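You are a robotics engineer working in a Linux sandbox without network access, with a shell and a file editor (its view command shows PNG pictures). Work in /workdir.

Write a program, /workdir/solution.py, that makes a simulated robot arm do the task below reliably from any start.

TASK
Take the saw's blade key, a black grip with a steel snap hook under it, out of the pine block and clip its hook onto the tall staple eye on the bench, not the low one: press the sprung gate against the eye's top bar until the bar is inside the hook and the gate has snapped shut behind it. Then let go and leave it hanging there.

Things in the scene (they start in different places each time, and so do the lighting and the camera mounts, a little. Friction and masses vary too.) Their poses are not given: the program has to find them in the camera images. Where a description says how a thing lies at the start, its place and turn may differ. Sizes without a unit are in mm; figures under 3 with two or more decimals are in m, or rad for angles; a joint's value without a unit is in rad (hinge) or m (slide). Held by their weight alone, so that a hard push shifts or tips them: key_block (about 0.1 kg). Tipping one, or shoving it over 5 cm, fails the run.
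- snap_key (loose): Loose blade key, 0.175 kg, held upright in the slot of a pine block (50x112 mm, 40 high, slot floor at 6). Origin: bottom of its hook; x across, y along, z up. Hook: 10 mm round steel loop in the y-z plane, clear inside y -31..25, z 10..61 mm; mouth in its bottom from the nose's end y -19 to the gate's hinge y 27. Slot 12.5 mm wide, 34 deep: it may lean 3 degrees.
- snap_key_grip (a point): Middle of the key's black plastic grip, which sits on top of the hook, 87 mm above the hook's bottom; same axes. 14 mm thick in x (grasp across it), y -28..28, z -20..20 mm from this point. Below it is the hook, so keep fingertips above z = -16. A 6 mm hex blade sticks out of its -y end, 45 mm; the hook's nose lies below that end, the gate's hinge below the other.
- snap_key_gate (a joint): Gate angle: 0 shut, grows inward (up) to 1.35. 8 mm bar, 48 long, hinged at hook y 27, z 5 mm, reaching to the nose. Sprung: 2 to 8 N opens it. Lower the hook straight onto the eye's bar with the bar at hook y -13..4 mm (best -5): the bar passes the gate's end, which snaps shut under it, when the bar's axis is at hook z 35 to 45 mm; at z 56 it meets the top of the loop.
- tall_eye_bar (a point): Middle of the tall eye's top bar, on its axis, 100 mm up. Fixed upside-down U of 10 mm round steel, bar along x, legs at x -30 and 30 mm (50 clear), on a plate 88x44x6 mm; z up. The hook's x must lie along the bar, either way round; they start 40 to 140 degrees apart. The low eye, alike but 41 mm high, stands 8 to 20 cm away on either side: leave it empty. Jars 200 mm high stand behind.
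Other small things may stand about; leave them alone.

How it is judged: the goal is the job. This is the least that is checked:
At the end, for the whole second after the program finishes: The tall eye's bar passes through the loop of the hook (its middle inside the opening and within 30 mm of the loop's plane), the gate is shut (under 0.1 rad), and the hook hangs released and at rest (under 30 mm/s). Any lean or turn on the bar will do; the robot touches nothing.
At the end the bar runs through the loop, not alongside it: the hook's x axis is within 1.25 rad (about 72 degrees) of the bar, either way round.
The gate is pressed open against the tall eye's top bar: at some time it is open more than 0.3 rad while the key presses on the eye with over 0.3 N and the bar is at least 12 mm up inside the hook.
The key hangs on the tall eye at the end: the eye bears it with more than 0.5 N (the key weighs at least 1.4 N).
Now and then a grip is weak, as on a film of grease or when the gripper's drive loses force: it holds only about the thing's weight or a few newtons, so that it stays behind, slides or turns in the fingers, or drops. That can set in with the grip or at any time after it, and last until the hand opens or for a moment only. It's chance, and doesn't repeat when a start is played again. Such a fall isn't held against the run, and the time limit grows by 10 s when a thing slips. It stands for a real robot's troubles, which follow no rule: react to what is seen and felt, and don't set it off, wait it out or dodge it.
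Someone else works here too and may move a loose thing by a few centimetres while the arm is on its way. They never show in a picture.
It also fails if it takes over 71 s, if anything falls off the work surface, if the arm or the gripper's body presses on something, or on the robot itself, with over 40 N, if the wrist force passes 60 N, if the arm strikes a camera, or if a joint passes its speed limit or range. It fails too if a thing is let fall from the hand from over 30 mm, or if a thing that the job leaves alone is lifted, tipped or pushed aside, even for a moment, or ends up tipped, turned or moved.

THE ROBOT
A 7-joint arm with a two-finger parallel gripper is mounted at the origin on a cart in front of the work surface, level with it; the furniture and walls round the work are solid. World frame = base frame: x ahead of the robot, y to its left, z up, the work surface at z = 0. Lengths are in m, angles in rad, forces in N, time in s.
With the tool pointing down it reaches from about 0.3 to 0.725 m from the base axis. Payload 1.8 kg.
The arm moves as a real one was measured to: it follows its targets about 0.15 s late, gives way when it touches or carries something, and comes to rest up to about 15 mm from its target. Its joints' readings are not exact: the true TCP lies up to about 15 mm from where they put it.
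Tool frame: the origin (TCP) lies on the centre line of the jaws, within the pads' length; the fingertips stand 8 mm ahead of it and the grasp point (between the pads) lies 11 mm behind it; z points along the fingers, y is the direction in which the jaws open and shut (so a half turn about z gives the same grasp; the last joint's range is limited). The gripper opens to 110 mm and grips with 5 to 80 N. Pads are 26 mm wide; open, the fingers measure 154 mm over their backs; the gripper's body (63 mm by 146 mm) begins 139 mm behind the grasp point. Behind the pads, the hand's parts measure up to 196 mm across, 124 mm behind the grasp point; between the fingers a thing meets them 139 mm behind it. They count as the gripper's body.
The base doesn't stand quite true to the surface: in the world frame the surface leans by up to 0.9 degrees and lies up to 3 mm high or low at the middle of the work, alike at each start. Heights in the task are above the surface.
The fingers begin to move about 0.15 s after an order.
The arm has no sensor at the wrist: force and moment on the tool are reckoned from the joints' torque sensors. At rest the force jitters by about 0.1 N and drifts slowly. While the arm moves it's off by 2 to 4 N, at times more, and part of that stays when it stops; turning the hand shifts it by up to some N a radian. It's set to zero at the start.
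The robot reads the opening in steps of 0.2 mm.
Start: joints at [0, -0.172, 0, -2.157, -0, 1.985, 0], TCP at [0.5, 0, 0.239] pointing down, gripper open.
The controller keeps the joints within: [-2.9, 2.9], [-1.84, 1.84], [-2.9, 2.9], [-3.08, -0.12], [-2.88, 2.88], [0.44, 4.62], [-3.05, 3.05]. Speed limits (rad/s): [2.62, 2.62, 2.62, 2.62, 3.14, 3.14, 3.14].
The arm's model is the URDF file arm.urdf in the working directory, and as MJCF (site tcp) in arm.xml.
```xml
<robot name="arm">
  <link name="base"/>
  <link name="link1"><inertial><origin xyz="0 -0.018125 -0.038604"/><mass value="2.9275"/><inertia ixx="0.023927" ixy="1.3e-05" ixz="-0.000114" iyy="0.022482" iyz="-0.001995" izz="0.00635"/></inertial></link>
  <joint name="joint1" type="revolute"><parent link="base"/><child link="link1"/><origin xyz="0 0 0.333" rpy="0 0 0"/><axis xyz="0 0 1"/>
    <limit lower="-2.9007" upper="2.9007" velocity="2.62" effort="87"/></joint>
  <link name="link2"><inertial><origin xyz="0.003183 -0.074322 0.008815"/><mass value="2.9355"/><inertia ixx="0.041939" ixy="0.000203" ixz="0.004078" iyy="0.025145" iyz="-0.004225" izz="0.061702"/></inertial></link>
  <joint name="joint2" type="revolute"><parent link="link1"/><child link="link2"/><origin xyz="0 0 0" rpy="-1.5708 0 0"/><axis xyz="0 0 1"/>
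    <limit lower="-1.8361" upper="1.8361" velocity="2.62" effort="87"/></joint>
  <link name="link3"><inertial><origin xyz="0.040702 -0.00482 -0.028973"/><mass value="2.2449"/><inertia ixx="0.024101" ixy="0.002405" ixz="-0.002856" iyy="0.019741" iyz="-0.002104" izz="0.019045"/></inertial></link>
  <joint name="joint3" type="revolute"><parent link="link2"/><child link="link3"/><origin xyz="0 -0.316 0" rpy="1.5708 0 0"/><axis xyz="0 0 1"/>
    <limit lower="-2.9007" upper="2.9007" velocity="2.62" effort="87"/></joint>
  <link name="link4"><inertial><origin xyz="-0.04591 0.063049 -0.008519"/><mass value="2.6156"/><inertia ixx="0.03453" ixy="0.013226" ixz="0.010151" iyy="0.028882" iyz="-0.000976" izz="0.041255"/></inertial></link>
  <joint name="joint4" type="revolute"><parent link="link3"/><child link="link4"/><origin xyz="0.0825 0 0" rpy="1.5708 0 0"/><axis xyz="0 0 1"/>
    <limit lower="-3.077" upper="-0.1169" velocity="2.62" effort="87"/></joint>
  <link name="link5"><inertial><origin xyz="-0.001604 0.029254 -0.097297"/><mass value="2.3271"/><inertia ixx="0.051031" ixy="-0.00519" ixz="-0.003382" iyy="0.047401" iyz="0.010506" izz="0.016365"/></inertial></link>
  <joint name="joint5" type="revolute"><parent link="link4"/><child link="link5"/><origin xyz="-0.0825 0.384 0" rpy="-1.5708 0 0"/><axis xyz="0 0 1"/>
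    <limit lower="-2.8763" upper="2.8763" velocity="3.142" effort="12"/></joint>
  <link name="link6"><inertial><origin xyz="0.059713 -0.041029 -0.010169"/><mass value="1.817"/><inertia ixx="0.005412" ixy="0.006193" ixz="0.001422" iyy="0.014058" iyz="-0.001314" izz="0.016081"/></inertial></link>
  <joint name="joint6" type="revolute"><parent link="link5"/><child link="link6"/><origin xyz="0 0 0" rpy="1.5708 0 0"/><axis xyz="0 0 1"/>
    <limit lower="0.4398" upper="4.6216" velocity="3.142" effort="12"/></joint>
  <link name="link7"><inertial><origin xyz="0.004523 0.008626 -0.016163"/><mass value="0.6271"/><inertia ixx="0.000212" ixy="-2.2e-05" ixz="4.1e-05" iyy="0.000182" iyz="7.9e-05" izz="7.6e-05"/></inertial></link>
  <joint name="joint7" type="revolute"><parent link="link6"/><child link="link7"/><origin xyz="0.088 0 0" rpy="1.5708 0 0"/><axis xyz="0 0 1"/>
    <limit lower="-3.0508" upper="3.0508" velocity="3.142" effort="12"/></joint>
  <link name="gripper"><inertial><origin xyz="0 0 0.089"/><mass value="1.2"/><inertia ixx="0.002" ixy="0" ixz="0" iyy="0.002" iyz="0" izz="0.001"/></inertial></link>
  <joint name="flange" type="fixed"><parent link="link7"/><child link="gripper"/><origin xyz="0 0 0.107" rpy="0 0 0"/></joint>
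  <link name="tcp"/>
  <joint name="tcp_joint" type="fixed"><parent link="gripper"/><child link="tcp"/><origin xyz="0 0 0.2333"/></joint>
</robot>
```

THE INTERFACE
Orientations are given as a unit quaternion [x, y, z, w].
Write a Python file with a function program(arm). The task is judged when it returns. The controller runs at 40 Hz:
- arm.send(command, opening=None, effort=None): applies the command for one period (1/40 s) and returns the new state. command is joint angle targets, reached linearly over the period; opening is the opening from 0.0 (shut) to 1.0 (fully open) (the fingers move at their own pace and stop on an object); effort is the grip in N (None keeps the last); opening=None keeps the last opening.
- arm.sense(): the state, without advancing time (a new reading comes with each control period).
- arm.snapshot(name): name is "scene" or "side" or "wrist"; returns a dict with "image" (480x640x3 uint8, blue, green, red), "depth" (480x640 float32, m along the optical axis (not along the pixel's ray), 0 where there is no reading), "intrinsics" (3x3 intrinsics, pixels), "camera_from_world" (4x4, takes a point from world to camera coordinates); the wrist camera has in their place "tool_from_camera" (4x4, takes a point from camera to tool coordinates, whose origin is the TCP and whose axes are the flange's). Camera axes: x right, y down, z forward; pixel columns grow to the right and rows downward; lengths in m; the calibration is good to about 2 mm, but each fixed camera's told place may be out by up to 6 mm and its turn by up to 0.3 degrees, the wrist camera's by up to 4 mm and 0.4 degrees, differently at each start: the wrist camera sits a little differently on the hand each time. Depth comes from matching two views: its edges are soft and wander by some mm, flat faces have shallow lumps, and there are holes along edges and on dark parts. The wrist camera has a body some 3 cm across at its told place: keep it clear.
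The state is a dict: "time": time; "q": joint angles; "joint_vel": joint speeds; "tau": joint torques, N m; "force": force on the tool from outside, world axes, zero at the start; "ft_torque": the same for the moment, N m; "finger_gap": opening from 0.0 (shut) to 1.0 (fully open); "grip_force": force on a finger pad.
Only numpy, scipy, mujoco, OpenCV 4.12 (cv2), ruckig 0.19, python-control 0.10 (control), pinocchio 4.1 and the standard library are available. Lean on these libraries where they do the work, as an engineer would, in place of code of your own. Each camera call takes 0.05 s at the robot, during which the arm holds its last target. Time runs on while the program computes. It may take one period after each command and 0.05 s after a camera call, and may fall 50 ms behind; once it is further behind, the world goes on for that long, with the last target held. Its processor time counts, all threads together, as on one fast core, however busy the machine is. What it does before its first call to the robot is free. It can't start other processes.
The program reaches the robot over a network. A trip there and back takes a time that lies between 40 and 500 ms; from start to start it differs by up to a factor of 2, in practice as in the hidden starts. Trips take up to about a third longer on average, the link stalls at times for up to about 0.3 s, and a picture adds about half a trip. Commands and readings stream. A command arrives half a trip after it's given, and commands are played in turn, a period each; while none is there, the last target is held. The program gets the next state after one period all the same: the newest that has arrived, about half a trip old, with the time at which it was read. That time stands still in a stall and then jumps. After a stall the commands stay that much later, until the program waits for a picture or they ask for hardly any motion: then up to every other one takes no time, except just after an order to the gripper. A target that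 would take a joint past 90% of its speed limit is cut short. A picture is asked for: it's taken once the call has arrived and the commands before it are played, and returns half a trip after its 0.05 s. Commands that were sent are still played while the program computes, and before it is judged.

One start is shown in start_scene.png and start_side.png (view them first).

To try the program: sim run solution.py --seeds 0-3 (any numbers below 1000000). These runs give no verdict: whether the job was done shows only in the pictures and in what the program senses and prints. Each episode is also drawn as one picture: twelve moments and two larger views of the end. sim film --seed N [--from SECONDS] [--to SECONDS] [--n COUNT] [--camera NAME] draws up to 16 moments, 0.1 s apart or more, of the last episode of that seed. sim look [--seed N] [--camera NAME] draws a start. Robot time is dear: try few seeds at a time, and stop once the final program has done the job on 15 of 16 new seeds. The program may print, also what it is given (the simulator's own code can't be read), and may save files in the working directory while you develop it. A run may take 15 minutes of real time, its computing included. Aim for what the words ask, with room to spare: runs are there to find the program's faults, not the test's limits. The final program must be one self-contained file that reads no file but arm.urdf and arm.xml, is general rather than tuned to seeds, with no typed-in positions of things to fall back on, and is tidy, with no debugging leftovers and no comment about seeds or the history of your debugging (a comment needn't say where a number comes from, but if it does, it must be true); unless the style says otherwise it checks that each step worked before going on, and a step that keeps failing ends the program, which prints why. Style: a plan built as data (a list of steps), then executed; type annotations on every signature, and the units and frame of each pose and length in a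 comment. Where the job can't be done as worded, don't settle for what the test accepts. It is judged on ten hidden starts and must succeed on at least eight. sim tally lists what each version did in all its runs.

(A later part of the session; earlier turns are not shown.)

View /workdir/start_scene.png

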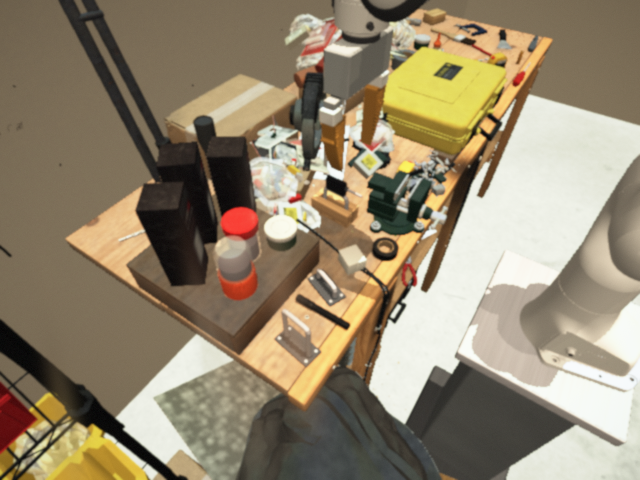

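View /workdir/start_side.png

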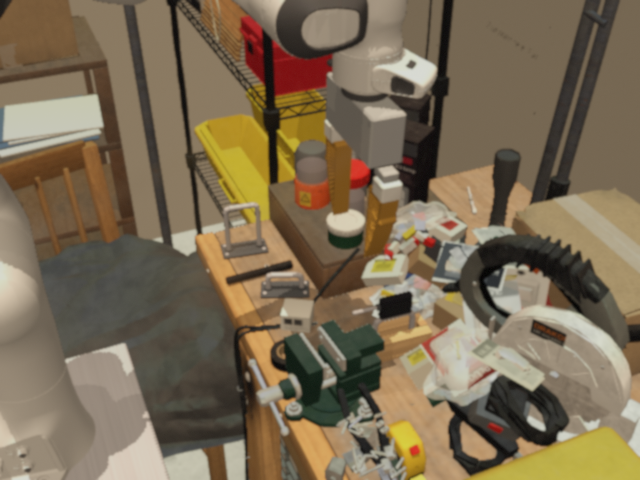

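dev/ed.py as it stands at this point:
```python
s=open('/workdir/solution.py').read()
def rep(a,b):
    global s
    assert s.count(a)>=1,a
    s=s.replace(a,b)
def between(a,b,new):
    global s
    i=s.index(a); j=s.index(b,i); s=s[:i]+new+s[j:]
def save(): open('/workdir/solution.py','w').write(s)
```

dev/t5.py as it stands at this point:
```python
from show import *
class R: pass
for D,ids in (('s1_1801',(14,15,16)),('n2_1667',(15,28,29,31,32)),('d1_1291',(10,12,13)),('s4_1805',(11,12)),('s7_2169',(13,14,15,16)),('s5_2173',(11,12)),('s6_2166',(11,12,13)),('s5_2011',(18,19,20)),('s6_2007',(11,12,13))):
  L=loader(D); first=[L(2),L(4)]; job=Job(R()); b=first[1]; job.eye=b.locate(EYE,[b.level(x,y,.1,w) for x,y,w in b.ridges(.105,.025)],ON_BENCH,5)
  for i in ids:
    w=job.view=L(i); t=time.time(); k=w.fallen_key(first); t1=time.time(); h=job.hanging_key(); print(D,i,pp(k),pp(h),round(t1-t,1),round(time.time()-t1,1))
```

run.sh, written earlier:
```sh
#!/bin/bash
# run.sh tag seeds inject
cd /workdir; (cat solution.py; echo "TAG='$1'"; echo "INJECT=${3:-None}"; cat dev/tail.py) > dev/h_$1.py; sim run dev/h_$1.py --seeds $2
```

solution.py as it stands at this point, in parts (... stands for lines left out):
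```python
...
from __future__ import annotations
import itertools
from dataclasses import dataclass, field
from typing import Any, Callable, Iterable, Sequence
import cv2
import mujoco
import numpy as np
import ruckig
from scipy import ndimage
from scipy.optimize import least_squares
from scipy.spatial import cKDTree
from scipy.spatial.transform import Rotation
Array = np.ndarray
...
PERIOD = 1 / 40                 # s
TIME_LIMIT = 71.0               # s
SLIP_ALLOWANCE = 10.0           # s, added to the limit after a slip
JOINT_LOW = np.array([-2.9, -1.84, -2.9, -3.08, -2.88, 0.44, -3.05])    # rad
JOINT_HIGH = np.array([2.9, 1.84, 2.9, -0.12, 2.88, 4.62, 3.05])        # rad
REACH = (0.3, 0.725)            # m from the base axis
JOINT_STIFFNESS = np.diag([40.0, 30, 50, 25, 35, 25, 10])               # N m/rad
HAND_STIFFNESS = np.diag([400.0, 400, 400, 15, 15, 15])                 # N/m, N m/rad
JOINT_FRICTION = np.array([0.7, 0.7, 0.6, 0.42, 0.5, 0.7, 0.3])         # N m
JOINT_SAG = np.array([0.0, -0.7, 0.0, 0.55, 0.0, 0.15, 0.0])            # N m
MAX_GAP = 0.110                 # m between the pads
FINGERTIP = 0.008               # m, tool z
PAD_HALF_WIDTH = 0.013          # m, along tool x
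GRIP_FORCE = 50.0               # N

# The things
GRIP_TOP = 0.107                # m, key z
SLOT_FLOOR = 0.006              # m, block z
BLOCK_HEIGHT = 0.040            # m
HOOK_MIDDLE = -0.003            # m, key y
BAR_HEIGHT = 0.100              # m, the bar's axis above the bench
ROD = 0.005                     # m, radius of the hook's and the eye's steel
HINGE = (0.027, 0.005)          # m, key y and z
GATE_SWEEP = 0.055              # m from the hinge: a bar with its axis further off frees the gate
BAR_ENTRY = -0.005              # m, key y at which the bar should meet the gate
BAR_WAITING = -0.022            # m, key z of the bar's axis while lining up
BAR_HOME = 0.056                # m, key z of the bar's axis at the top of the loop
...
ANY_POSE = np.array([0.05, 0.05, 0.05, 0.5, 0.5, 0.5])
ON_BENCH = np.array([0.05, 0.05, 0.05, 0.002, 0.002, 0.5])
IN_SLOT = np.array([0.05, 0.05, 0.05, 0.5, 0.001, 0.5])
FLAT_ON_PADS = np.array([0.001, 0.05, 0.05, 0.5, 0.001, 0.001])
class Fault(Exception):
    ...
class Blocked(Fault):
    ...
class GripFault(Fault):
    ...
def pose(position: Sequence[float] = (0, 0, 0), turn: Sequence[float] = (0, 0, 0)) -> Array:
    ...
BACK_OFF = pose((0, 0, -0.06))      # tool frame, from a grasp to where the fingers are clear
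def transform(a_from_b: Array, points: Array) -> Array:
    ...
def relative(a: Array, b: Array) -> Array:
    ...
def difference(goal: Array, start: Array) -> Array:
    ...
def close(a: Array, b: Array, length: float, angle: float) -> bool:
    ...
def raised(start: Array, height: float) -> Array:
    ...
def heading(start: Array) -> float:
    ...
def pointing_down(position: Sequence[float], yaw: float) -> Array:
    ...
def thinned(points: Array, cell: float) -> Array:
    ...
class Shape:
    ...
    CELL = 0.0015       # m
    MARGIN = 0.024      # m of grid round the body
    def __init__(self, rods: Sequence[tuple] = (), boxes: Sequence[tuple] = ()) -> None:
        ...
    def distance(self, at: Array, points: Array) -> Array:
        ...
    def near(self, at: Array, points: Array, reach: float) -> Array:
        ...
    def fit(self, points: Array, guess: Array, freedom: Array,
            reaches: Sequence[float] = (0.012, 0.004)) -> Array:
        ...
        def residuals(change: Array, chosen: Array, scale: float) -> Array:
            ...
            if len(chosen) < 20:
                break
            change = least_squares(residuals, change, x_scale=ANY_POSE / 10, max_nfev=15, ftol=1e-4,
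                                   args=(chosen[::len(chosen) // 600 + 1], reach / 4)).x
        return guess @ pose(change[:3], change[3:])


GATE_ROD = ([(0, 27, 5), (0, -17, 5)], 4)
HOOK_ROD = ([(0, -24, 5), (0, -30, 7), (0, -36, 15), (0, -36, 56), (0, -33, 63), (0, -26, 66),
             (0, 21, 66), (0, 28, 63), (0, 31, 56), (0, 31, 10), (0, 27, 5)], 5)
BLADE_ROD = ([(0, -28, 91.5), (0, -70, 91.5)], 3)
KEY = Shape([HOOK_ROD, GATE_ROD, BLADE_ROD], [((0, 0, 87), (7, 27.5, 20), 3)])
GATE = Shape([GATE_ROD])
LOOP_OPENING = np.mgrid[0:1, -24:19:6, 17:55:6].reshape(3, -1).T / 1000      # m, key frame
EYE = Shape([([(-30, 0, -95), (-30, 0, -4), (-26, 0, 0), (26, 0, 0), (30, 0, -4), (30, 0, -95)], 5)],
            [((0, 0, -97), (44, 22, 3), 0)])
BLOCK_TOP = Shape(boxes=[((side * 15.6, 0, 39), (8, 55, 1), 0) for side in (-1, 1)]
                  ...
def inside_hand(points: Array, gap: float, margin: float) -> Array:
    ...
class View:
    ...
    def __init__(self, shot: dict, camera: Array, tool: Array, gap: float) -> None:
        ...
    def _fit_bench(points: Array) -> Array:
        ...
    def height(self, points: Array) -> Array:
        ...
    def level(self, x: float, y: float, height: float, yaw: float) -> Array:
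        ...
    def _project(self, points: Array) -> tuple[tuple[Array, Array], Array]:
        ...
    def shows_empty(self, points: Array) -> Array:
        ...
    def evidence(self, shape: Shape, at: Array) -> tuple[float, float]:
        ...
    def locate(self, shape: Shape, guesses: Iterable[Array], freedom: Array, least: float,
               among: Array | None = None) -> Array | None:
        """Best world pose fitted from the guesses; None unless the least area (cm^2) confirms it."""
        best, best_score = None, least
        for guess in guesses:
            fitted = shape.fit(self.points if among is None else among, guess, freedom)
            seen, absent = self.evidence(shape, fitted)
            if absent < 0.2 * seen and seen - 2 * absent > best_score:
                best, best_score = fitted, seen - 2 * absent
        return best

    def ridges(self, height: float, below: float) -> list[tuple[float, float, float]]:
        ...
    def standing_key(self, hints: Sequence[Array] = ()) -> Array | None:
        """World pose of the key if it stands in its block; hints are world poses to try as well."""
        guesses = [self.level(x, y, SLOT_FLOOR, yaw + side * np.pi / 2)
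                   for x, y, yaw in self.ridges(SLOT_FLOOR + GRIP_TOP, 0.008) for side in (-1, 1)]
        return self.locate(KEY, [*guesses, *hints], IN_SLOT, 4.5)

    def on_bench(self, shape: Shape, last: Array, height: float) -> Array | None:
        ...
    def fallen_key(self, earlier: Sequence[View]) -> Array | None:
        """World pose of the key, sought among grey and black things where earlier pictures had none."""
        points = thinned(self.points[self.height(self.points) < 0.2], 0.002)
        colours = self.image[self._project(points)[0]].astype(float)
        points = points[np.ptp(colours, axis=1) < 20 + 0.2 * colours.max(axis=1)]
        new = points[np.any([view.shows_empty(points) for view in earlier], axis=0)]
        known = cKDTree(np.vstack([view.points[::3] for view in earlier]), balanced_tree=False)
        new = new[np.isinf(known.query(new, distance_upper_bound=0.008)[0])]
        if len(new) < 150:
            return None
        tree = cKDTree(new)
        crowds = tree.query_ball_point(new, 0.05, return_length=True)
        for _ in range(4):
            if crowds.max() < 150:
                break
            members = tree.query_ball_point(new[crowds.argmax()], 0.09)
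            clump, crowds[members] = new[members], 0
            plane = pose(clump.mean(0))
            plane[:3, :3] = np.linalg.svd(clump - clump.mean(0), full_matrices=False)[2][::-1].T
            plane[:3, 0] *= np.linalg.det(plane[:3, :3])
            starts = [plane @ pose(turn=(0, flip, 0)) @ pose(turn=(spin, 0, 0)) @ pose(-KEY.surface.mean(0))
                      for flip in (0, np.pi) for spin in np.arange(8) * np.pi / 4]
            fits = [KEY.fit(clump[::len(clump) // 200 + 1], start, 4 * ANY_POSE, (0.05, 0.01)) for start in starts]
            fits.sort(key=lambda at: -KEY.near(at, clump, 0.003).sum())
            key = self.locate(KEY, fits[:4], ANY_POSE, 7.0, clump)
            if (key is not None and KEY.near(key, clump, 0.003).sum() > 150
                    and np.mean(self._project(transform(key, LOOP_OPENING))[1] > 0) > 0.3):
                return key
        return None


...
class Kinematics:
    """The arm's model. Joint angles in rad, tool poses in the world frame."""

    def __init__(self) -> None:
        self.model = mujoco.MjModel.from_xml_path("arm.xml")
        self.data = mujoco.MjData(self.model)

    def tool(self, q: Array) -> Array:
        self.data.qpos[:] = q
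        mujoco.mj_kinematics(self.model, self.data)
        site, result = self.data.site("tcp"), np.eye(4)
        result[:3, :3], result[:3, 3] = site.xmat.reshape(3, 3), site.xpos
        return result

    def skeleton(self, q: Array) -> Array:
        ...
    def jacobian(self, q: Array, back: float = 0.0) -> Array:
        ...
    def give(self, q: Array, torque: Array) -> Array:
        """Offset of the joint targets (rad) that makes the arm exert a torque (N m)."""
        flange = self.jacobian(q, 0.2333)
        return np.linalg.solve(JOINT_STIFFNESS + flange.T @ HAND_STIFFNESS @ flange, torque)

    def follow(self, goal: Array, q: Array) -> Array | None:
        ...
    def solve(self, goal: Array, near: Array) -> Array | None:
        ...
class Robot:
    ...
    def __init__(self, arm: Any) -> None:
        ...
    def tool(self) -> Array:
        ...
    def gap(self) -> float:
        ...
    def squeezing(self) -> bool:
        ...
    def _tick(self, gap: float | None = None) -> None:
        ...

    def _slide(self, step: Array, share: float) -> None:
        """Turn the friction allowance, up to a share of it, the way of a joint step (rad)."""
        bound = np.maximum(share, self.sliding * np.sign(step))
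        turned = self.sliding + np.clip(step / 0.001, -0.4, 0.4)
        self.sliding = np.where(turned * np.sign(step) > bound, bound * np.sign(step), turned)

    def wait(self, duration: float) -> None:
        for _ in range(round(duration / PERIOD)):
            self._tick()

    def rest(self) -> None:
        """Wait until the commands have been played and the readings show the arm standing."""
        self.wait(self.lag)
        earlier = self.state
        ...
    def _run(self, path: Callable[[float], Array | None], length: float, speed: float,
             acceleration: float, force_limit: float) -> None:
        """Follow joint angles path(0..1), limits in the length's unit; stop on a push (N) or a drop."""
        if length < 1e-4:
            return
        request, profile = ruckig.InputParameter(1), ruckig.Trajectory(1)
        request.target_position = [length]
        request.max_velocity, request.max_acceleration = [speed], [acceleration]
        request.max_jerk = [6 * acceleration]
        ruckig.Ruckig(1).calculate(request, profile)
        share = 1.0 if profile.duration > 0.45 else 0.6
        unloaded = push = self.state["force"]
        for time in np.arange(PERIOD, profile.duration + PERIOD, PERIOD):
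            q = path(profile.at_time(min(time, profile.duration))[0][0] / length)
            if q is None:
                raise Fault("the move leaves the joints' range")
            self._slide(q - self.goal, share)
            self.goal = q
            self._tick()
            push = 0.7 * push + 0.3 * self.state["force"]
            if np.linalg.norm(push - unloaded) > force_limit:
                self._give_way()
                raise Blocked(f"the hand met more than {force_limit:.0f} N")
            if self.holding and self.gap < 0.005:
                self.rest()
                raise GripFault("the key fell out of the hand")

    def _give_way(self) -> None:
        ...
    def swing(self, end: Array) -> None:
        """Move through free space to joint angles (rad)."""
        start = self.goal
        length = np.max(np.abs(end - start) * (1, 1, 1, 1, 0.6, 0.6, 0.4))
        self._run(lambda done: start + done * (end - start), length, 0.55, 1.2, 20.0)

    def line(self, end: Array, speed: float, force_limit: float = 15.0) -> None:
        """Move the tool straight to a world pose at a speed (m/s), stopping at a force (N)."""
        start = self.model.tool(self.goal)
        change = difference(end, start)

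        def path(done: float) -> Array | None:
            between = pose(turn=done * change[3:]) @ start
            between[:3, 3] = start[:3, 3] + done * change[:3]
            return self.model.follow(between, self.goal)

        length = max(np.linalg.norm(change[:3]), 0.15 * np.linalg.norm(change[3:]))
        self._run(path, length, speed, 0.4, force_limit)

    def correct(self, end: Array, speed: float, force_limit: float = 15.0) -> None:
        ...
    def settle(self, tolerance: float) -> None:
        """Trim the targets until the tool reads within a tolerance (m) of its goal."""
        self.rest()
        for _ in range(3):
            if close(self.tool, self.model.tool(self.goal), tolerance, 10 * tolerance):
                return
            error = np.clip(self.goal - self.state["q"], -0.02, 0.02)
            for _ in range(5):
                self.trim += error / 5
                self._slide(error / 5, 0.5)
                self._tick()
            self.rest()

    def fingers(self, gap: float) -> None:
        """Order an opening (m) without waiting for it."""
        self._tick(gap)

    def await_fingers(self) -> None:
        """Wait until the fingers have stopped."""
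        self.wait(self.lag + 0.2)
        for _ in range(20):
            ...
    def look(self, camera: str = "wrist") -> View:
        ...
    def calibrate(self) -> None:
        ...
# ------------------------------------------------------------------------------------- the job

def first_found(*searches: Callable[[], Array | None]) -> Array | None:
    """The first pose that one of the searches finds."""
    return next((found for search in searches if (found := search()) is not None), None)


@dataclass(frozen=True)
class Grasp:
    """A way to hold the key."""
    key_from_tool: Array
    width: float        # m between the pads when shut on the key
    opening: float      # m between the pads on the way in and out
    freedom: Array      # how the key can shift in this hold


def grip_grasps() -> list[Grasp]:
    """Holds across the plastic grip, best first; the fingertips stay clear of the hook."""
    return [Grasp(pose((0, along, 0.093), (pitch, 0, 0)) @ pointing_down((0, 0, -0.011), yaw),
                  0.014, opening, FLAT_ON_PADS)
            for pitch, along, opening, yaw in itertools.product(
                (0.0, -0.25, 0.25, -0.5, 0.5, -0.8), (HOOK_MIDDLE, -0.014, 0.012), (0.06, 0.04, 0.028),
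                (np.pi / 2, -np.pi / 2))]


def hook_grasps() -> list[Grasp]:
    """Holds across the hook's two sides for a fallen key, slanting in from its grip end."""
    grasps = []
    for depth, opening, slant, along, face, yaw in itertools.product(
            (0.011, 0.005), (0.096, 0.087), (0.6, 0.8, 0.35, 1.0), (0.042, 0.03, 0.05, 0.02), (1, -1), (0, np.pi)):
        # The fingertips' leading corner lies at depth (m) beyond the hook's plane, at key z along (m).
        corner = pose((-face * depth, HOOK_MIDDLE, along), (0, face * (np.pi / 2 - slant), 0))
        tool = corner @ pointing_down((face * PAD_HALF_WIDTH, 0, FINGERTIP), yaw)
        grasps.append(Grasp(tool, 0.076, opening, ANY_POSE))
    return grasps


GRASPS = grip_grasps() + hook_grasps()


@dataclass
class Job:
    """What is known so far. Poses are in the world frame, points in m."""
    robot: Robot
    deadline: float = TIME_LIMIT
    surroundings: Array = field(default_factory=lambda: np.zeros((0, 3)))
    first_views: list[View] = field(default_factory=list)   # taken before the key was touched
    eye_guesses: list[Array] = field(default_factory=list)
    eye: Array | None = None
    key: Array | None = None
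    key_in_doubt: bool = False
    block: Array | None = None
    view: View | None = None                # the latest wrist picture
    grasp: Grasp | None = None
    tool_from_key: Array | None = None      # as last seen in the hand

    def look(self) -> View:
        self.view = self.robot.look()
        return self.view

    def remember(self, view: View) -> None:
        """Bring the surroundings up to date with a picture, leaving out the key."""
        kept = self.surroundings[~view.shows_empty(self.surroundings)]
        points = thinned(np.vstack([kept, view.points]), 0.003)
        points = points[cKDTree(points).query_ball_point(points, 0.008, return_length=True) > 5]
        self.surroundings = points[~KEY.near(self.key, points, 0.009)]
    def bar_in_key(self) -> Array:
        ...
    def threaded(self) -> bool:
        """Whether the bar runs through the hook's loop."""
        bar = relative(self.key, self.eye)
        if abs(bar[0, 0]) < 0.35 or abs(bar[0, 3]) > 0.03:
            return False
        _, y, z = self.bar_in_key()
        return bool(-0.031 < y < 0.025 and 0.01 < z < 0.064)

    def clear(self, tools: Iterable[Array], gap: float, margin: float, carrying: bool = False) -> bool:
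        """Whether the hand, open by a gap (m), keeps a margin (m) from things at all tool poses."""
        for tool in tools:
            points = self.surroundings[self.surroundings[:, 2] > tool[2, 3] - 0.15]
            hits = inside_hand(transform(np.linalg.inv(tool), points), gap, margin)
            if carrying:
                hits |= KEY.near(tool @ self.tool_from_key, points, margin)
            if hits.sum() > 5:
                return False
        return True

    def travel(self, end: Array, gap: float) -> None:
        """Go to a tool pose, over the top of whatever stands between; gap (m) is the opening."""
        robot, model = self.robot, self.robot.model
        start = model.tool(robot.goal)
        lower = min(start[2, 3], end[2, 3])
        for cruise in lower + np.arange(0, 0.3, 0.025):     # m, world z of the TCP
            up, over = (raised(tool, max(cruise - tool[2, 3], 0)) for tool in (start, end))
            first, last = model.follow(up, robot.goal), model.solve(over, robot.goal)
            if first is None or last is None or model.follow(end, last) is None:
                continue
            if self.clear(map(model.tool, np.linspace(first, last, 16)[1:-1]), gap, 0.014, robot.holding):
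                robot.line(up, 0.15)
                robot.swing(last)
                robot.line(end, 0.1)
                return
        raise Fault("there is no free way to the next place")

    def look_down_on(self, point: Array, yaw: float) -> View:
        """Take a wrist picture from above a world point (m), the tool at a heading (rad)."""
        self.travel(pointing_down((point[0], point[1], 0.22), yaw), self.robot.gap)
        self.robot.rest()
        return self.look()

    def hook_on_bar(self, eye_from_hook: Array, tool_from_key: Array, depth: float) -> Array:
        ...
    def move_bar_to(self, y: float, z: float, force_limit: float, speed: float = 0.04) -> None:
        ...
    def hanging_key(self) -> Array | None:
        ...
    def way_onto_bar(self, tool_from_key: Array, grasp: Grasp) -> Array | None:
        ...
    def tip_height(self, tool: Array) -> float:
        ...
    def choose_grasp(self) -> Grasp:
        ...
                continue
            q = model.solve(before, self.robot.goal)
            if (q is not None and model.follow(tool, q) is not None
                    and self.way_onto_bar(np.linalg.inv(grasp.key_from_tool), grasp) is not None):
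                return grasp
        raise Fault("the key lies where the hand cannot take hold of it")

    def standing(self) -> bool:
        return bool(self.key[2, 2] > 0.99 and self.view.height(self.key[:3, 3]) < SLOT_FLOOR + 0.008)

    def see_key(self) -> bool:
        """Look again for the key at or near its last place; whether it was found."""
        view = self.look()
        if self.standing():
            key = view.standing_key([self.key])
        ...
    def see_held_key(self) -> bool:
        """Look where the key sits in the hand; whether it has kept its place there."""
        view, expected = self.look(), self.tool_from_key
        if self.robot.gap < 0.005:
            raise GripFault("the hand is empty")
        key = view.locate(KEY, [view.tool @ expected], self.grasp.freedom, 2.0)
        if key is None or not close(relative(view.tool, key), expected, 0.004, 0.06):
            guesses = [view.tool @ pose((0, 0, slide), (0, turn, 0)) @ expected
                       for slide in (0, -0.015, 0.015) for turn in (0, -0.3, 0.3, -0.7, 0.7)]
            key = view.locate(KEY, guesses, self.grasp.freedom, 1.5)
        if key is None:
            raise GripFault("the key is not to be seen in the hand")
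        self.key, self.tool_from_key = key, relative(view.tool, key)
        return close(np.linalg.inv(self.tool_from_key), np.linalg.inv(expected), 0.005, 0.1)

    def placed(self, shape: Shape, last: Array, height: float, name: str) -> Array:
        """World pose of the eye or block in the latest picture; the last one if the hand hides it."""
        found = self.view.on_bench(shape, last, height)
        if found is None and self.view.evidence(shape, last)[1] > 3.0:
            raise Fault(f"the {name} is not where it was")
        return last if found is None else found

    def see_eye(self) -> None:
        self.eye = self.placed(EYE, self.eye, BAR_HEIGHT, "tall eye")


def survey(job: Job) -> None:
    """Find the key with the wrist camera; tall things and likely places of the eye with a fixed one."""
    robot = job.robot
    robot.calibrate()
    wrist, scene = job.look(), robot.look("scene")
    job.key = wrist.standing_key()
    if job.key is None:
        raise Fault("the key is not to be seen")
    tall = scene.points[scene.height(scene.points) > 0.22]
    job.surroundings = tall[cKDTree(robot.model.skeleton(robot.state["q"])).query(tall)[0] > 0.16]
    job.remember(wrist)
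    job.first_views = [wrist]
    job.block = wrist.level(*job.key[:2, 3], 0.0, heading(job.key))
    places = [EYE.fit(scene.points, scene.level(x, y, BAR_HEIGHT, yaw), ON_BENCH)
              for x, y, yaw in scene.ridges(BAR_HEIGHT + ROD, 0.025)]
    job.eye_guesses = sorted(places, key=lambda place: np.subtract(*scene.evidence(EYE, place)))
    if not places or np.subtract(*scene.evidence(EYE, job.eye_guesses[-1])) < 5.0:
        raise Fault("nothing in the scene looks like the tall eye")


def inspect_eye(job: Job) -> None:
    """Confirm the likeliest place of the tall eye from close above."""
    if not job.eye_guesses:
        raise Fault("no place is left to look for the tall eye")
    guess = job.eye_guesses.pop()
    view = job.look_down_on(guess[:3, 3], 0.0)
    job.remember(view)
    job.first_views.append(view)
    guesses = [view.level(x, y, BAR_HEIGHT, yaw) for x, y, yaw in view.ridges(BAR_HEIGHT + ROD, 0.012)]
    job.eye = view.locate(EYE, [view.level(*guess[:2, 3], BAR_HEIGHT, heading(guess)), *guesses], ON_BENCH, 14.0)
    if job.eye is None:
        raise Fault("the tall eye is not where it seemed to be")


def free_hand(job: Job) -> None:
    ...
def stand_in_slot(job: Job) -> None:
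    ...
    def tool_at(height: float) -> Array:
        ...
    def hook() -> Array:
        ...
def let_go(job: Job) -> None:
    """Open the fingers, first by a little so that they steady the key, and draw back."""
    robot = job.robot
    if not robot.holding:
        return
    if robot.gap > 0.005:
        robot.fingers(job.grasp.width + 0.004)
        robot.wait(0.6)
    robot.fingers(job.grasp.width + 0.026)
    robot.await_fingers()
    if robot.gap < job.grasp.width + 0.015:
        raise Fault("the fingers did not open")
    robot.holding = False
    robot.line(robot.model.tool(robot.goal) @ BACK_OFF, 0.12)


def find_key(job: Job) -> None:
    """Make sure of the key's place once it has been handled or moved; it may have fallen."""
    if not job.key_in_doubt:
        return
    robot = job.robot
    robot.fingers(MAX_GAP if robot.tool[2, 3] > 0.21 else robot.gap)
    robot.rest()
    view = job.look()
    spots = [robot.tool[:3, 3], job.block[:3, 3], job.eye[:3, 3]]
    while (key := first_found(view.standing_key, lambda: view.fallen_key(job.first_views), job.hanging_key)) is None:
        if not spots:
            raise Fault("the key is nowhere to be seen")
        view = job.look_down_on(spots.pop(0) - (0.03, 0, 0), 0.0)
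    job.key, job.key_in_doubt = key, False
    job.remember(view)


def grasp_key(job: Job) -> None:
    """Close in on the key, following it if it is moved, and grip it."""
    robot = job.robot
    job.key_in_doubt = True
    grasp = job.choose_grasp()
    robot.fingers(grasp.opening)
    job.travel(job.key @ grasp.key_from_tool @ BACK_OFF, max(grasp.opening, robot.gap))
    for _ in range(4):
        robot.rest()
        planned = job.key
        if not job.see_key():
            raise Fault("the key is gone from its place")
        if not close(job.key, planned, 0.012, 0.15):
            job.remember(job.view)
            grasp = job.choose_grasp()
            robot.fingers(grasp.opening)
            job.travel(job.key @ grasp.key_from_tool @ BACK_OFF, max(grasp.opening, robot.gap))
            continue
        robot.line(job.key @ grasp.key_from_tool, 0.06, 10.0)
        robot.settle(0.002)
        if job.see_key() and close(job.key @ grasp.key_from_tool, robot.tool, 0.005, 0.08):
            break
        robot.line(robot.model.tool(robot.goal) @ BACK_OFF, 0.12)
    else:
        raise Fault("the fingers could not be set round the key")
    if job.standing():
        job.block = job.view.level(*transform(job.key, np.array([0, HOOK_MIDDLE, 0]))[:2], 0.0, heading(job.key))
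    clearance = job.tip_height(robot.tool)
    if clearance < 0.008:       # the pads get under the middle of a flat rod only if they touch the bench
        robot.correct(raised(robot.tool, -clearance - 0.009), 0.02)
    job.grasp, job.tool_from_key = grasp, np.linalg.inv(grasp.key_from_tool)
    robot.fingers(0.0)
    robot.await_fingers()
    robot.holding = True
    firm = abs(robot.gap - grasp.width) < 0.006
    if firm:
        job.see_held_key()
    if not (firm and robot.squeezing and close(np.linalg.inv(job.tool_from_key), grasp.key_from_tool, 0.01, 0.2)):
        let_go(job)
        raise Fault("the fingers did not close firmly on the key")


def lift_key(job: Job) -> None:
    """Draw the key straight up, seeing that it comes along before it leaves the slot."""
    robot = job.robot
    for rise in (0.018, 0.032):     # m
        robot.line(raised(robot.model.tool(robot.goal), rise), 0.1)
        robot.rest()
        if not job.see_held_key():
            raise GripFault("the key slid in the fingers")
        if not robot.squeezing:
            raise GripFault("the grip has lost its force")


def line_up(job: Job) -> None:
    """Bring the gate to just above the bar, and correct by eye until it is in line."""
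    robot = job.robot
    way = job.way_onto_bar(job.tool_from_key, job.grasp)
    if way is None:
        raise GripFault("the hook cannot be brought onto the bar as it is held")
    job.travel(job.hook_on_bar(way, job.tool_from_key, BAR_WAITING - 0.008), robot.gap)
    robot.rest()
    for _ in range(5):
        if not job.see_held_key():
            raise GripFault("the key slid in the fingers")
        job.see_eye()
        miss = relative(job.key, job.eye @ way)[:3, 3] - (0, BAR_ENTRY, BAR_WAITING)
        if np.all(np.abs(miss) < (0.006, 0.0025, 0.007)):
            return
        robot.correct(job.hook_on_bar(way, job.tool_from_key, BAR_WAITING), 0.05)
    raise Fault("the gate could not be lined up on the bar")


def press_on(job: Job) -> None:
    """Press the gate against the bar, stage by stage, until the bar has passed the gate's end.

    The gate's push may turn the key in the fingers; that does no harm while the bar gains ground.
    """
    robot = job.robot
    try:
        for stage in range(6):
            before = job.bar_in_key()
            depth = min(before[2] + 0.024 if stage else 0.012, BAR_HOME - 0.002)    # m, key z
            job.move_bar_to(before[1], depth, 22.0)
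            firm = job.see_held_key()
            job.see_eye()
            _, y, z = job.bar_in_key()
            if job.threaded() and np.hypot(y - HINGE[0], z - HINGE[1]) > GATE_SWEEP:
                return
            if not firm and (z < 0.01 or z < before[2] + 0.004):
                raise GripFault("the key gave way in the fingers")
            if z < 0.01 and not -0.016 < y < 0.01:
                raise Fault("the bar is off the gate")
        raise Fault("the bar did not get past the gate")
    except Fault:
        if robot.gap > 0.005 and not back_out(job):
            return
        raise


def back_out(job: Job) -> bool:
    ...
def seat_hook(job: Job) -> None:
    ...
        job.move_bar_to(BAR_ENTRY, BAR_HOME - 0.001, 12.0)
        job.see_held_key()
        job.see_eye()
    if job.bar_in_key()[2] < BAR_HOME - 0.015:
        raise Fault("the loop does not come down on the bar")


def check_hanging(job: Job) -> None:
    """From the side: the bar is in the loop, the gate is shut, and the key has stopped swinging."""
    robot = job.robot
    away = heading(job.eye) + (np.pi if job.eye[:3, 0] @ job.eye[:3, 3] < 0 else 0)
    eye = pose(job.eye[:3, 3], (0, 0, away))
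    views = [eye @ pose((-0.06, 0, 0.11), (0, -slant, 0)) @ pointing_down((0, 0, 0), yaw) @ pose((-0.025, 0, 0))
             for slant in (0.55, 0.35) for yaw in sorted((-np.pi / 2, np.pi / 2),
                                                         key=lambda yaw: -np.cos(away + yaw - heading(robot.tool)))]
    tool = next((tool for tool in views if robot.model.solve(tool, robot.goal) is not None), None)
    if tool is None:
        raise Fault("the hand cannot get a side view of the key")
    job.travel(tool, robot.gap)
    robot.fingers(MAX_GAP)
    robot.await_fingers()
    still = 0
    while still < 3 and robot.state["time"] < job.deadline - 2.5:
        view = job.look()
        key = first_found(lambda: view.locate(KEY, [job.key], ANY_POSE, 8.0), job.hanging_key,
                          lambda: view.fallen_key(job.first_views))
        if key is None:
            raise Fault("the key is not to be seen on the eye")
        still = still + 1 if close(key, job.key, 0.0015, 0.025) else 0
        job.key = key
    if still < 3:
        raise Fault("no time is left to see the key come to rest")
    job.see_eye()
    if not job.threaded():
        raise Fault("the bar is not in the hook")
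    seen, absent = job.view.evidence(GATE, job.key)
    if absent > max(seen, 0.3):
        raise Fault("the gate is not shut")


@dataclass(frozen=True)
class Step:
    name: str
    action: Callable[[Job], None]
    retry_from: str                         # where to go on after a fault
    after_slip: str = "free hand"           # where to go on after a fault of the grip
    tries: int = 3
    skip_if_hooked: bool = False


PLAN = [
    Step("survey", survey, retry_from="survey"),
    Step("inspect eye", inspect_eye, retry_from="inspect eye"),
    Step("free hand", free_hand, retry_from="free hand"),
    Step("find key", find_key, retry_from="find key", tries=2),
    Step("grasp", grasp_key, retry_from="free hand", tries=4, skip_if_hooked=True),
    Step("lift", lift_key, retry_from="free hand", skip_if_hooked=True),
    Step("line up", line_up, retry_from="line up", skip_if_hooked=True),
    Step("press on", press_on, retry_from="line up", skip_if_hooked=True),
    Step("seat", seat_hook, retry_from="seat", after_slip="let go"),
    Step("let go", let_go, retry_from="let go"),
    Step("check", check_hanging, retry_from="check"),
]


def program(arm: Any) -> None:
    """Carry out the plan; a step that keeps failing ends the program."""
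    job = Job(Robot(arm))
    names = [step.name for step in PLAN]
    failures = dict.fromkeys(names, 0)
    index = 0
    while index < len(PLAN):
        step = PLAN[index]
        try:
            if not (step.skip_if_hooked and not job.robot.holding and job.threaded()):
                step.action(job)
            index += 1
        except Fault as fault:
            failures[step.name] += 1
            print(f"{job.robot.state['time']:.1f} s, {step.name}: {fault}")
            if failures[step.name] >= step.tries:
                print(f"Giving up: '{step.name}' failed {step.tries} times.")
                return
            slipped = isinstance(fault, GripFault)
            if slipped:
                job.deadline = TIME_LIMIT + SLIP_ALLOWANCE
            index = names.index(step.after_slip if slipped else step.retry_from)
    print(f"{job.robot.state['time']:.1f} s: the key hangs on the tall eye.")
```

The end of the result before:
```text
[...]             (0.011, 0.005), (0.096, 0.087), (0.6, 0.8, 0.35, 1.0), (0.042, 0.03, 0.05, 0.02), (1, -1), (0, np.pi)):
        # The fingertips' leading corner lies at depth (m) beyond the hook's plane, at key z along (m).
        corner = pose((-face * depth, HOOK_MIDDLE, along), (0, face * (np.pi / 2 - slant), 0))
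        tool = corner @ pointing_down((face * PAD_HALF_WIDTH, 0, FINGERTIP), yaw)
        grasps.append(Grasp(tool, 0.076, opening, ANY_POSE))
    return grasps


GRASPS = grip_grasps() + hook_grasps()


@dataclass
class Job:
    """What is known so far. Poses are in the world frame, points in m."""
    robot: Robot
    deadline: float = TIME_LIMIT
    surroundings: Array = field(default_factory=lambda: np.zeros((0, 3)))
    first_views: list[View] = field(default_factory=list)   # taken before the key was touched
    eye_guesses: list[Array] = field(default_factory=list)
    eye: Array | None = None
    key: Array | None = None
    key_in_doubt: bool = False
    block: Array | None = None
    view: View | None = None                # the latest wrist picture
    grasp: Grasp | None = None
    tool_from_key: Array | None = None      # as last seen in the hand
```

```bash
cd /workdir/dev; python - <<'E'
from ed import *
rep("if absent < 0.2 * seen and","if absent < 0.3 * seen and")
rep("[*guesses, *hints], IN_SLOT, 4.5)","[*guesses, *hints], IN_SLOT, 4.0)")
rep("key = self.locate(KEY, fits[:4], ANY_POSE, 7.0, clump)","key = self.locate(KEY, fits[:4], ANY_POSE, 7.0, clump[KEY.near(fits[0], clump, 0.005)])")
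rep('''        """Best world pose fitted from the guesses; None unless the least area (cm^2) confirms it."""''','''        """Best world pose fitted from the guesses; None unless the least area (cm^2) confirms it.

        The fit uses the world points (m) given as among, or else the whole picture.
        """''')
# the key is an obstacle for the empty hand
between("    def clear(","    def travel(",'''    def clear(self, tools: Iterable[Array], gap: float, margin: float, mind_key: bool = False) -> bool:
        """Whether the hand, open by a gap (m), keeps a margin (m) from things at all tool poses.

        With mind_key, a held key counts as part of the hand and a loose one as a thing.
        """
        carrying = mind_key and self.robot.holding
        things = self.surroundings
        if mind_key and not carrying:
            things = np.vstack([things, transform(self.key, KEY.surface[::4])])
        for tool in tools:
            points = things[things[:, 2] > tool[2, 3] - 0.15]       # m, nothing hangs further below the TCP
            hits = inside_hand(transform(np.linalg.inv(tool), points), gap, margin)
            if carrying:
                hits |= KEY.near(tool @ self.tool_from_key, points, margin)
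            if hits.sum() > 5:
                return False
        return True

''')
rep("gap, 0.014, robot.holding)","gap, 0.014, mind_key=True)")
between("        robot.line(job.key @ grasp.key_from_tool, 0.06","    else:\n        raise Fault(\"the fingers could not be set",'''        try:
            robot.line(job.key @ grasp.key_from_tool, 0.06, 10.0)
            robot.settle(0.002)
            if job.see_key() and close(job.key @ grasp.key_from_tool, robot.tool, 0.005, 0.08):
                break
        except Blocked as fault:
            print(f"  on the way to the key: {fault}")
        robot.line(robot.model.tool(robot.goal) @ BACK_OFF, 0.12, 25.0)
''')
rep('raise GripFault("the grip has lost its force")','raise Fault("the grip has lost its force")')
between("    for _ in range(5):\n        if not job.see_held_key():","def press_on",'''    for _ in range(5):
        firm = job.see_held_key()
        job.see_eye()
        miss = relative(job.key, job.eye @ way)[:3, 3] - (0, BAR_ENTRY, BAR_WAITING)    # m, key frame
        upright = close(job.hook_on_bar(way, job.tool_from_key, BAR_WAITING), robot.tool, 0.03, 0.1)
        if upright and np.all(np.abs(miss) < (0.006, 0.0025, 0.007)):
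            return
        robot.correct(job.hook_on_bar(way, job.tool_from_key, BAR_WAITING), 0.05)
    if not firm:
        raise GripFault("the key keeps sliding in the fingers")
    raise Fault("the gate could not be lined up on the bar")


''')
between("def check_hanging","    job.travel(tool, robot.gap)\n    robot.fingers(MAX_GAP)",'''def side_view(job: Job) -> Array:
    """A tool pose on the robot's side of the eye from which the wrist camera sees into the loop."""
    robot = job.robot
    away = heading(job.eye) + (np.pi if job.eye[:3, 0] @ job.eye[:3, 3] < 0 else 0)     # rad, along the bar
    stand_off = pose(job.eye[:3, 3], (0, 0, away)) @ pose((-0.06, 0, 0.11))             # m, from the bar
    yaws = sorted((-np.pi / 2, np.pi / 2), key=lambda yaw: -np.cos(away + yaw - heading(robot.tool)))
    for slant, yaw in itertools.product((0.55, 0.35, 0.15), yaws):                      # rad
        tool = stand_off @ pose(turn=(0, -slant, 0)) @ pointing_down((0, 0, 0), yaw) @ pose((-0.025, 0, 0))
        if robot.model.solve(tool, robot.goal) is not None:
            return tool
    raise Fault("the hand cannot get a side view of the key")


def check_hanging(job: Job) -> None:
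    """See that the bar is in the loop, the gate is shut, and the key has stopped swinging."""
    robot = job.robot
''')
rep("job.travel(tool, robot.gap)\n    robot.fingers(MAX_GAP)","job.travel(side_view(job), robot.gap)\n    robot.fingers(MAX_GAP)")
between("    still = 0\n","        view = job.look()\n        key = first_found(lambda: view.locate(KEY, [job.key], ANY_POSE, 8.0)",'''    still = 0       # pictures in a row that show the key where it was
    while still < 3:
        if job.time_left() < 2.5:
            raise Fault("the key was not seen to come to rest")
''')
rep('''    if still < 3:
        raise Fault("no time is left to see the key come to rest")
''','')
rep('''    def look(self) -> View:
        self.view''','''    def time_left(self) -> float:
        """Time (s) until the limit."""
        return self.deadline - self.robot.state["time"]

    def look(self) -> View:
        """Take a wrist picture and keep it as the latest."""
        self.view''')
between("@dataclass(frozen=True)\nclass Step","    print(f\"{job.robot.state['time']:.1f} s: the key hangs",'''@dataclass(frozen=True)
class Step:
    """One entry of the plan. The action raises a Fault unless it has seen itself succeed."""
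    name: str
    action: Callable[[Job], None]
    retry_from: str                         # where to go on after a fault
    after_slip: str = "free hand"           # where to go on after a fault of the grip
    tries: int = 3
    needs: float = 1.5                      # s that must be left to begin it
    skip_if_hooked: bool = False            # needless if a slipping key has ended up on the bar


PLAN = [
    Step("survey", survey, retry_from="survey"),
    Step("inspect eye", inspect_eye, retry_from="inspect eye"),
    Step("free hand", free_hand, retry_from="free hand"),
    Step("find key", find_key, retry_from="find key", tries=2),
    Step("grasp", grasp_key, retry_from="free hand", tries=4, skip_if_hooked=True),
    Step("lift", lift_key, retry_from="free hand", skip_if_hooked=True),
    Step("line up", line_up, retry_from="line up", skip_if_hooked=True),
    Step("press on", press_on, retry_from="line up", skip_if_hooked=True),
    Step("seat", seat_hook, retry_from="seat", after_slip="let go"),
    Step("let go", let_go, retry_from="let go"),
    Step("check", check_hanging, retry_from="check", needs=6.0),
]


def program(arm: Any) -> None:
    """Carry out the plan; a step that keeps failing ends the program."""
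    job = Job(Robot(arm))
    names = [step.name for step in PLAN]
    failures = dict.fromkeys(names, 0)
    index = 0
    while index < len(PLAN):
        step = PLAN[index]
        if job.time_left() < step.needs:
            print(f"Stopping: no time is left for '{step.name}'.")
            return
        try:
            if not (step.skip_if_hooked and not job.robot.holding and job.threaded()):
                step.action(job)
            index += 1
        except Fault as fault:
            failures[step.name] += 1
            print(f"{job.robot.state['time']:.1f} s, {step.name}: {fault}")
            if failures[step.name] >= step.tries:
                print(f"Giving up: '{step.name}' failed {step.tries} times.")
                return
            slipped = isinstance(fault, GripFault)
            if slipped:
                job.deadline = TIME_LIMIT + SLIP_ALLOWANCE
            index = names.index(step.after_slip if slipped else step.retry_from)
''')
# comments: units and frames
rep("GATE_ROD = (","# Sizes in mm, each in the body's own frame. The block's top is trimmed as the pictures trim it.\nGATE_ROD = (")
rep('''    def tool(self, q: Array) -> Array:
''','''    def tool(self, q: Array) -> Array:
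        """World pose of the tool at joint angles q."""
''')
rep("self.jacobian(q, 0.2333)","self.jacobian(q, FLANGE_TO_TCP)")
rep("MAX_GAP = 0.110 ","FLANGE_TO_TCP = 0.2333          # m, along tool z\nMAX_GAP = 0.110 ")
rep('''    def wait(self, duration: float) -> None:
''','''    def wait(self, duration: float) -> None:
        """Hold the goal for a duration (s)."""
''')
rep('''    def standing(self) -> bool:
''','''    def standing(self) -> bool:
        """Whether the key was last seen upright and as low as in its slot."""
''')
rep('''    def see_eye(self) -> None:
''','''    def see_eye(self) -> None:
        """Place the tall eye anew in the latest picture."""
''')
rep("        share = 1.0 if profile.duration > 0.45 else 0.6\n","        share = 1.0 if profile.duration > 0.45 else 0.6     # the whole allowance overshoots a short move\n")
rep("        self._run(lambda done: start + done * (end - start), length, 0.55, 1.2, 20.0)","        self._run(lambda done: start + done * (end - start), length, 0.55, 1.2, 20.0)     # rad/s, rad/s^2, N")
rep("        self._run(path, length, speed, 0.4, force_limit)","        self._run(path, length, speed, 0.4, force_limit)        # m/s^2")
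rep("    key_from_tool: Array\n","    key_from_tool: Array    # pose of the tool in the key frame\n")
rep("    width: float        # m between the pads when shut on the key\n    opening: float      # m between the pads on the way in and out\n    freedom: Array      # how","    width: float            # m between the pads when shut on the key\n    opening: float          # m between the pads on the way in and out\n    freedom: Array          # how")
rep('''    return [Grasp(pose((0, along, 0.093)''','''    # The grasp point lies at key y along (m) and z 0.093 m; the hand is pitched (rad) about key x.
    return [Grasp(pose((0, along, 0.093)''')
rep("self.travel(pointing_down((point[0], point[1], 0.22), yaw), self.robot.gap)","self.travel(pointing_down((point[0], point[1], LOOKOUT), yaw), self.robot.gap)")
rep("GRIP_FORCE = 50.0               # N\n","GRIP_FORCE = 50.0               # N\nEMPTY_GAP = 0.005               # m, the pads hold nothing if they are closer\nLOOKOUT = 0.22                  # m, world z of the TCP for a look from above\nJAR_HEIGHT = 0.2                # m above the bench\n")
rep("JAR_HEIGHT = 0.2                # m above the bench\n",""); rep("BLOCK_HEIGHT = 0.040            # m\n","BLOCK_HEIGHT = 0.040            # m\nJAR_HEIGHT = 0.200              # m above the bench\n")
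rep("scene.height(scene.points) > 0.22]","scene.height(scene.points) > JAR_HEIGHT + 0.02]")
rep(".query(tall)[0] > 0.16]",".query(tall)[0] > 0.16]   # m")
rep("gap < 0.005","gap < EMPTY_GAP"); rep("gap > 0.005","gap > EMPTY_GAP")
rep("robot.tool[2, 3] > 0.21 else","robot.tool[2, 3] > LOOKOUT - 0.01 else")
rep("    spots = [robot.tool[:3, 3], job.block[:3, 3], job.eye[:3, 3]]\n","    spots = [robot.tool[:3, 3], job.block[:3, 3], job.eye[:3, 3]]       # m, world\n")
rep("    for rise in (0.018, 0.032):     # m","    for rise in (0.018, 0.032):     # m, world z")
rep("look_down_on(self, point: Array, yaw: float)","look_down_on(self, point: Array)"); rep("(m), the tool at a heading (rad).\"\"\"\n        self.travel","(m).\"\"\"\n        self.travel"); rep("LOOKOUT), yaw)","LOOKOUT), 0.0)")
rep("look_down_on(guess[:3, 3], 0.0)","look_down_on(guess[:3, 3])"); rep("- (0.03, 0, 0), 0.0)","- (0.03, 0, 0))")
save()
E
cd ..; python dev/t5.py | cut -c1-110 | grep -E "s7|n2|s6_2166|d1"; awk 'length>120' solution.py; python -m pyflakes solution.py 2>&1 | head
cat > dev/mv.txt <<'E'
None
_see=Job.see_key; _n=[0]
def _fake(self):
    ok=_see(self); _n[0]+=1
    if _n[0]==WHEN: self.key=pose(SHIFT)@self.key; print('harness: key pose falsified',SHIFT)
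    return ok
Job.see_key=_fake
_insp=inspect_eye
def _i(job):
    _insp(job); job.key=pose((.025,.025,0))@job.key
PLAN[1]=Step("inspect eye", _i, retry_from="inspect eye")
E
(dev/run.sh m1 22 "$(cat dev/mv.txt)
WHEN,SHIFT=2,(0.,.009,0)" > dev/o1 &
dev/run.sh m2 23 "dict(when=lambda s,j: s.step=='line up' and len(s.log)-s.t0>60, gap=.0145, ticks=2)" > dev/o2 &
dev/run.sh m3 18 "dict(when=lambda s,j: s.step=='press on', effort=5.)" > dev/o3; wait); cat dev/o[123]
```

```text
n2_1667 15 None None 0.5 0.3
n2_1667 28 None None 0.3 0.2
n2_1667 29 None None 0.3 0.2
n2_1667 31 None [434.3 283.2  47.1] [-18.6  -0.8   0.3] 0.5 0.2
n2_1667 32 None None 0.3 0.2
d1_1291 10 [529.7 -72.4  50.6] [-102.3   59.6  -37.6] None 0.3 0.1
d1_1291 12 None None 0.0 0.2
d1_1291 13 None None 0.3 0.2
s7_2169 13 None None 0.6 0.3
s7_2169 14 None None 0.6 0.3
s7_2169 15 None None 0.3 0.1
s7_2169 16 None None 0.6 0.2
s6_2166 11 None None 0.0 0.3
s6_2166 12 None None 0.0 0.2
s6_2166 13 None None 0.0 0.2
seed 22: ran (52.98 s, 2.82 s of it while the program computed)
  peaks (forces smoothed over 0.04 s; joint_speed as a share of its limit): {'wrist_N': 4.71, 'joint_speed': 0.28}
  printed:
    /workdir/data/m1_2550
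      [0.9 #3] survey: gap 110.0 F 0 bar  key [552.4 -34.8   9.2] [-102.3   -0.3    0.3] lag 0.23
      [3.7 #4] inspect eye: gap 110.0 F 0 bar  key [577.4  -9.8   9.2] [-102.3   -0.3    0.3] 
    harness: key pose falsified (0.0, 0.009, 0)
      [19.3 #10] grasp: gap 11.9 F 50 bar  held [ 0.2 -1.5 82.8] [  90.    1. -180.] 
      [20.8 #11] lift: gap 12.7 F 24 bar  held [-1.6 -1.2 83.2] [  90.    1. -180.] 
    20.8 s, lift: the grip has lost its force
      [25.2 #13] free hand: gap 40.0 F 0 bar  key [556.2 -38.7   7.4] [-101.7   -0.6    1. ] 
      [26.0 #14] find key: gap 40.0 F 0 bar  key [555.3 -39.3   7.6] [-101.    -0.5    0.3] 
      [30.9 #17] grasp: gap 11.7 F 50 bar  held [-0.6 -2.1 82.4] [  90.     0.8 -180. ] 
      [34.5 #19] lift: gap 11.7 F 50 bar  held [ 0.3 -2.  82.5] [  90.     0.7 -179.9] 
      [39.8 #20] line up: gap 11.7 F 50 bar [  1.3  -5.6 -26.8] [ 0.1 -0.1  0.3] held [ 0.4 -2.2 82.5] [  90.     0.8 -179.9] 
      [45.1 #23] press on: gap 11.7 F 50 bar [ 0.5 -2.1 57.2] [ 0.5 -0.1  0.6] held [ 0.4 -2.1 82.5] [  90.     0.6 -179.9] 
      [47.5 #23] let go: gap 40.0 F 0 bar  key [449.1 303.7  47.7] [ 0.6 -1.1 -0.2] 
      check 51.5 27 [ 1.1 -3.  57. ] [ 2.5 -0.5 -9.8] [12.4  0.9] [1.9 0.3]
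    51.5 s: the key hangs on the tall eye.
seed 22 drawn, picture: /workdir/pics/film_32_22.png
1 run
seed 23: ran (33.55 s, 1.51 s of it while the program computed)
  peaks (forces smoothed over 0.04 s; joint_speed as a share of its limit): {'wrist_N': 4.94, 'joint_speed': 0.24}
  printed:
    /workdir/data/m2_2546
      [1.2 #3] survey: gap 110.0 F 0 bar  key [516.5 -32.6  11.9] [-96.7  -0.5   0.2] lag 0.28
      [4.6 #4] inspect eye: gap 110.0 F 0 bar  key [516.5 -32.6  11.9] [-96.7  -0.5   0.2] 
      [11.4 #7] grasp: gap 11.9 F 50 bar  held [ 0.4 -4.  82.4] [  90.    1. -180.] 
      [14.9 #9] lift: gap 11.9 F 50 bar  held [ 0.2 -4.  82.4] [  90.     0.5 -179.9] 
    INJECT 16.6 [513.8 -29.5 243.2] [ -5.7  -0.3 179.7]
      [19.8 #10] line up: gap 11.9 F 50 bar [  5.5  -7.3 -25.8] [ 0.6 -1.  -0.3] held [ 0.4 -3.9 82.5] [  90.     0.8 -179.9] 
      [25.5 #13] press on: gap 11.9 F 50 bar [ 4.2 -3.5 56.7] [ 0.9 -0.9  0.2] held [ 0.3 -4.  82.3] [  90.     0.5 -179.9] 
      [27.9 #13] let go: gap 40.0 F 0 bar  key [427.7 309.3  51.6] [-12.8  -0.3   0. ] 
      check 32.0 17 [ 4.6 -4.2 56.6] [ 1.7 -1.1 -5.6] [11.6  0.7] [1.8 0.1]
    32.0 s: the key hangs on the tall eye.
seed 23 drawn, picture: /workdir/pics/film_31_23.png
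1 run
seed 18: ran (33.62 s, 2.94 s of it while the program computed)
  peaks (forces smoothed over 0.04 s; joint_speed as a share of its limit): {'wrist_N': 4.0, 'joint_speed': 0.44}
  printed:
    /workdir/data/m3_2542
      [0.9 #3] survey: gap 110.0 F 0 bar  key [552.4 -38.3  12.8] [-107.    -0.2   -0.4] lag 0.22
      [3.5 #4] inspect eye: gap 110.0 F 0 bar  key [552.4 -38.3  12.8] [-107.    -0.2   -0.4] 
      [9.6 #7] grasp: gap 11.9 F 50 bar  held [-1.  -3.2 81.6] [  90.     0.5 -180. ] 
      [13.2 #9] lift: gap 11.9 F 50 bar  held [-0.1 -3.2 81.5] [  90.     0.3 -179.9] 
      [17.5 #11] line up: gap 11.9 F 50 bar [ -0.8  -3.6 -20.3] [-0.6 -0.  -0.3] held [ 0.4 -3.3 81.5] [  90.     0.4 -179.9] 
    INJECT 17.5 [408.9 146.4 209.1] [8.770e+01 1.000e-01 1.792e+02]
      [22.9 #14] press on: gap 13.7 F 5 bar [ -0.7 -13.9  57.2] [ -0.8  -0.1 -13.6] held [ 0.4 -6.3 81. ] [  90.    14.  -179.8] 
      [24.4 #15] seat: gap 13.7 F 5 bar  held [ 0.1 -6.4 81.2] [  90.    14.2 -179.8] 
      [26.7 #15] let go: gap 40.0 F 0 bar  key [413.1 165.2  53. ] [-2.3 -0.8 13.9] 
      check 32.1 19 [-3.2 -2.9 56.8] [ 1.2 -0.3 -7.7] [12.9  0.6] [2.1 0.1]
    32.1 s: the key hangs on the tall eye.
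seed 18 drawn, picture: /workdir/pics/film_30_18.png
1 run
```

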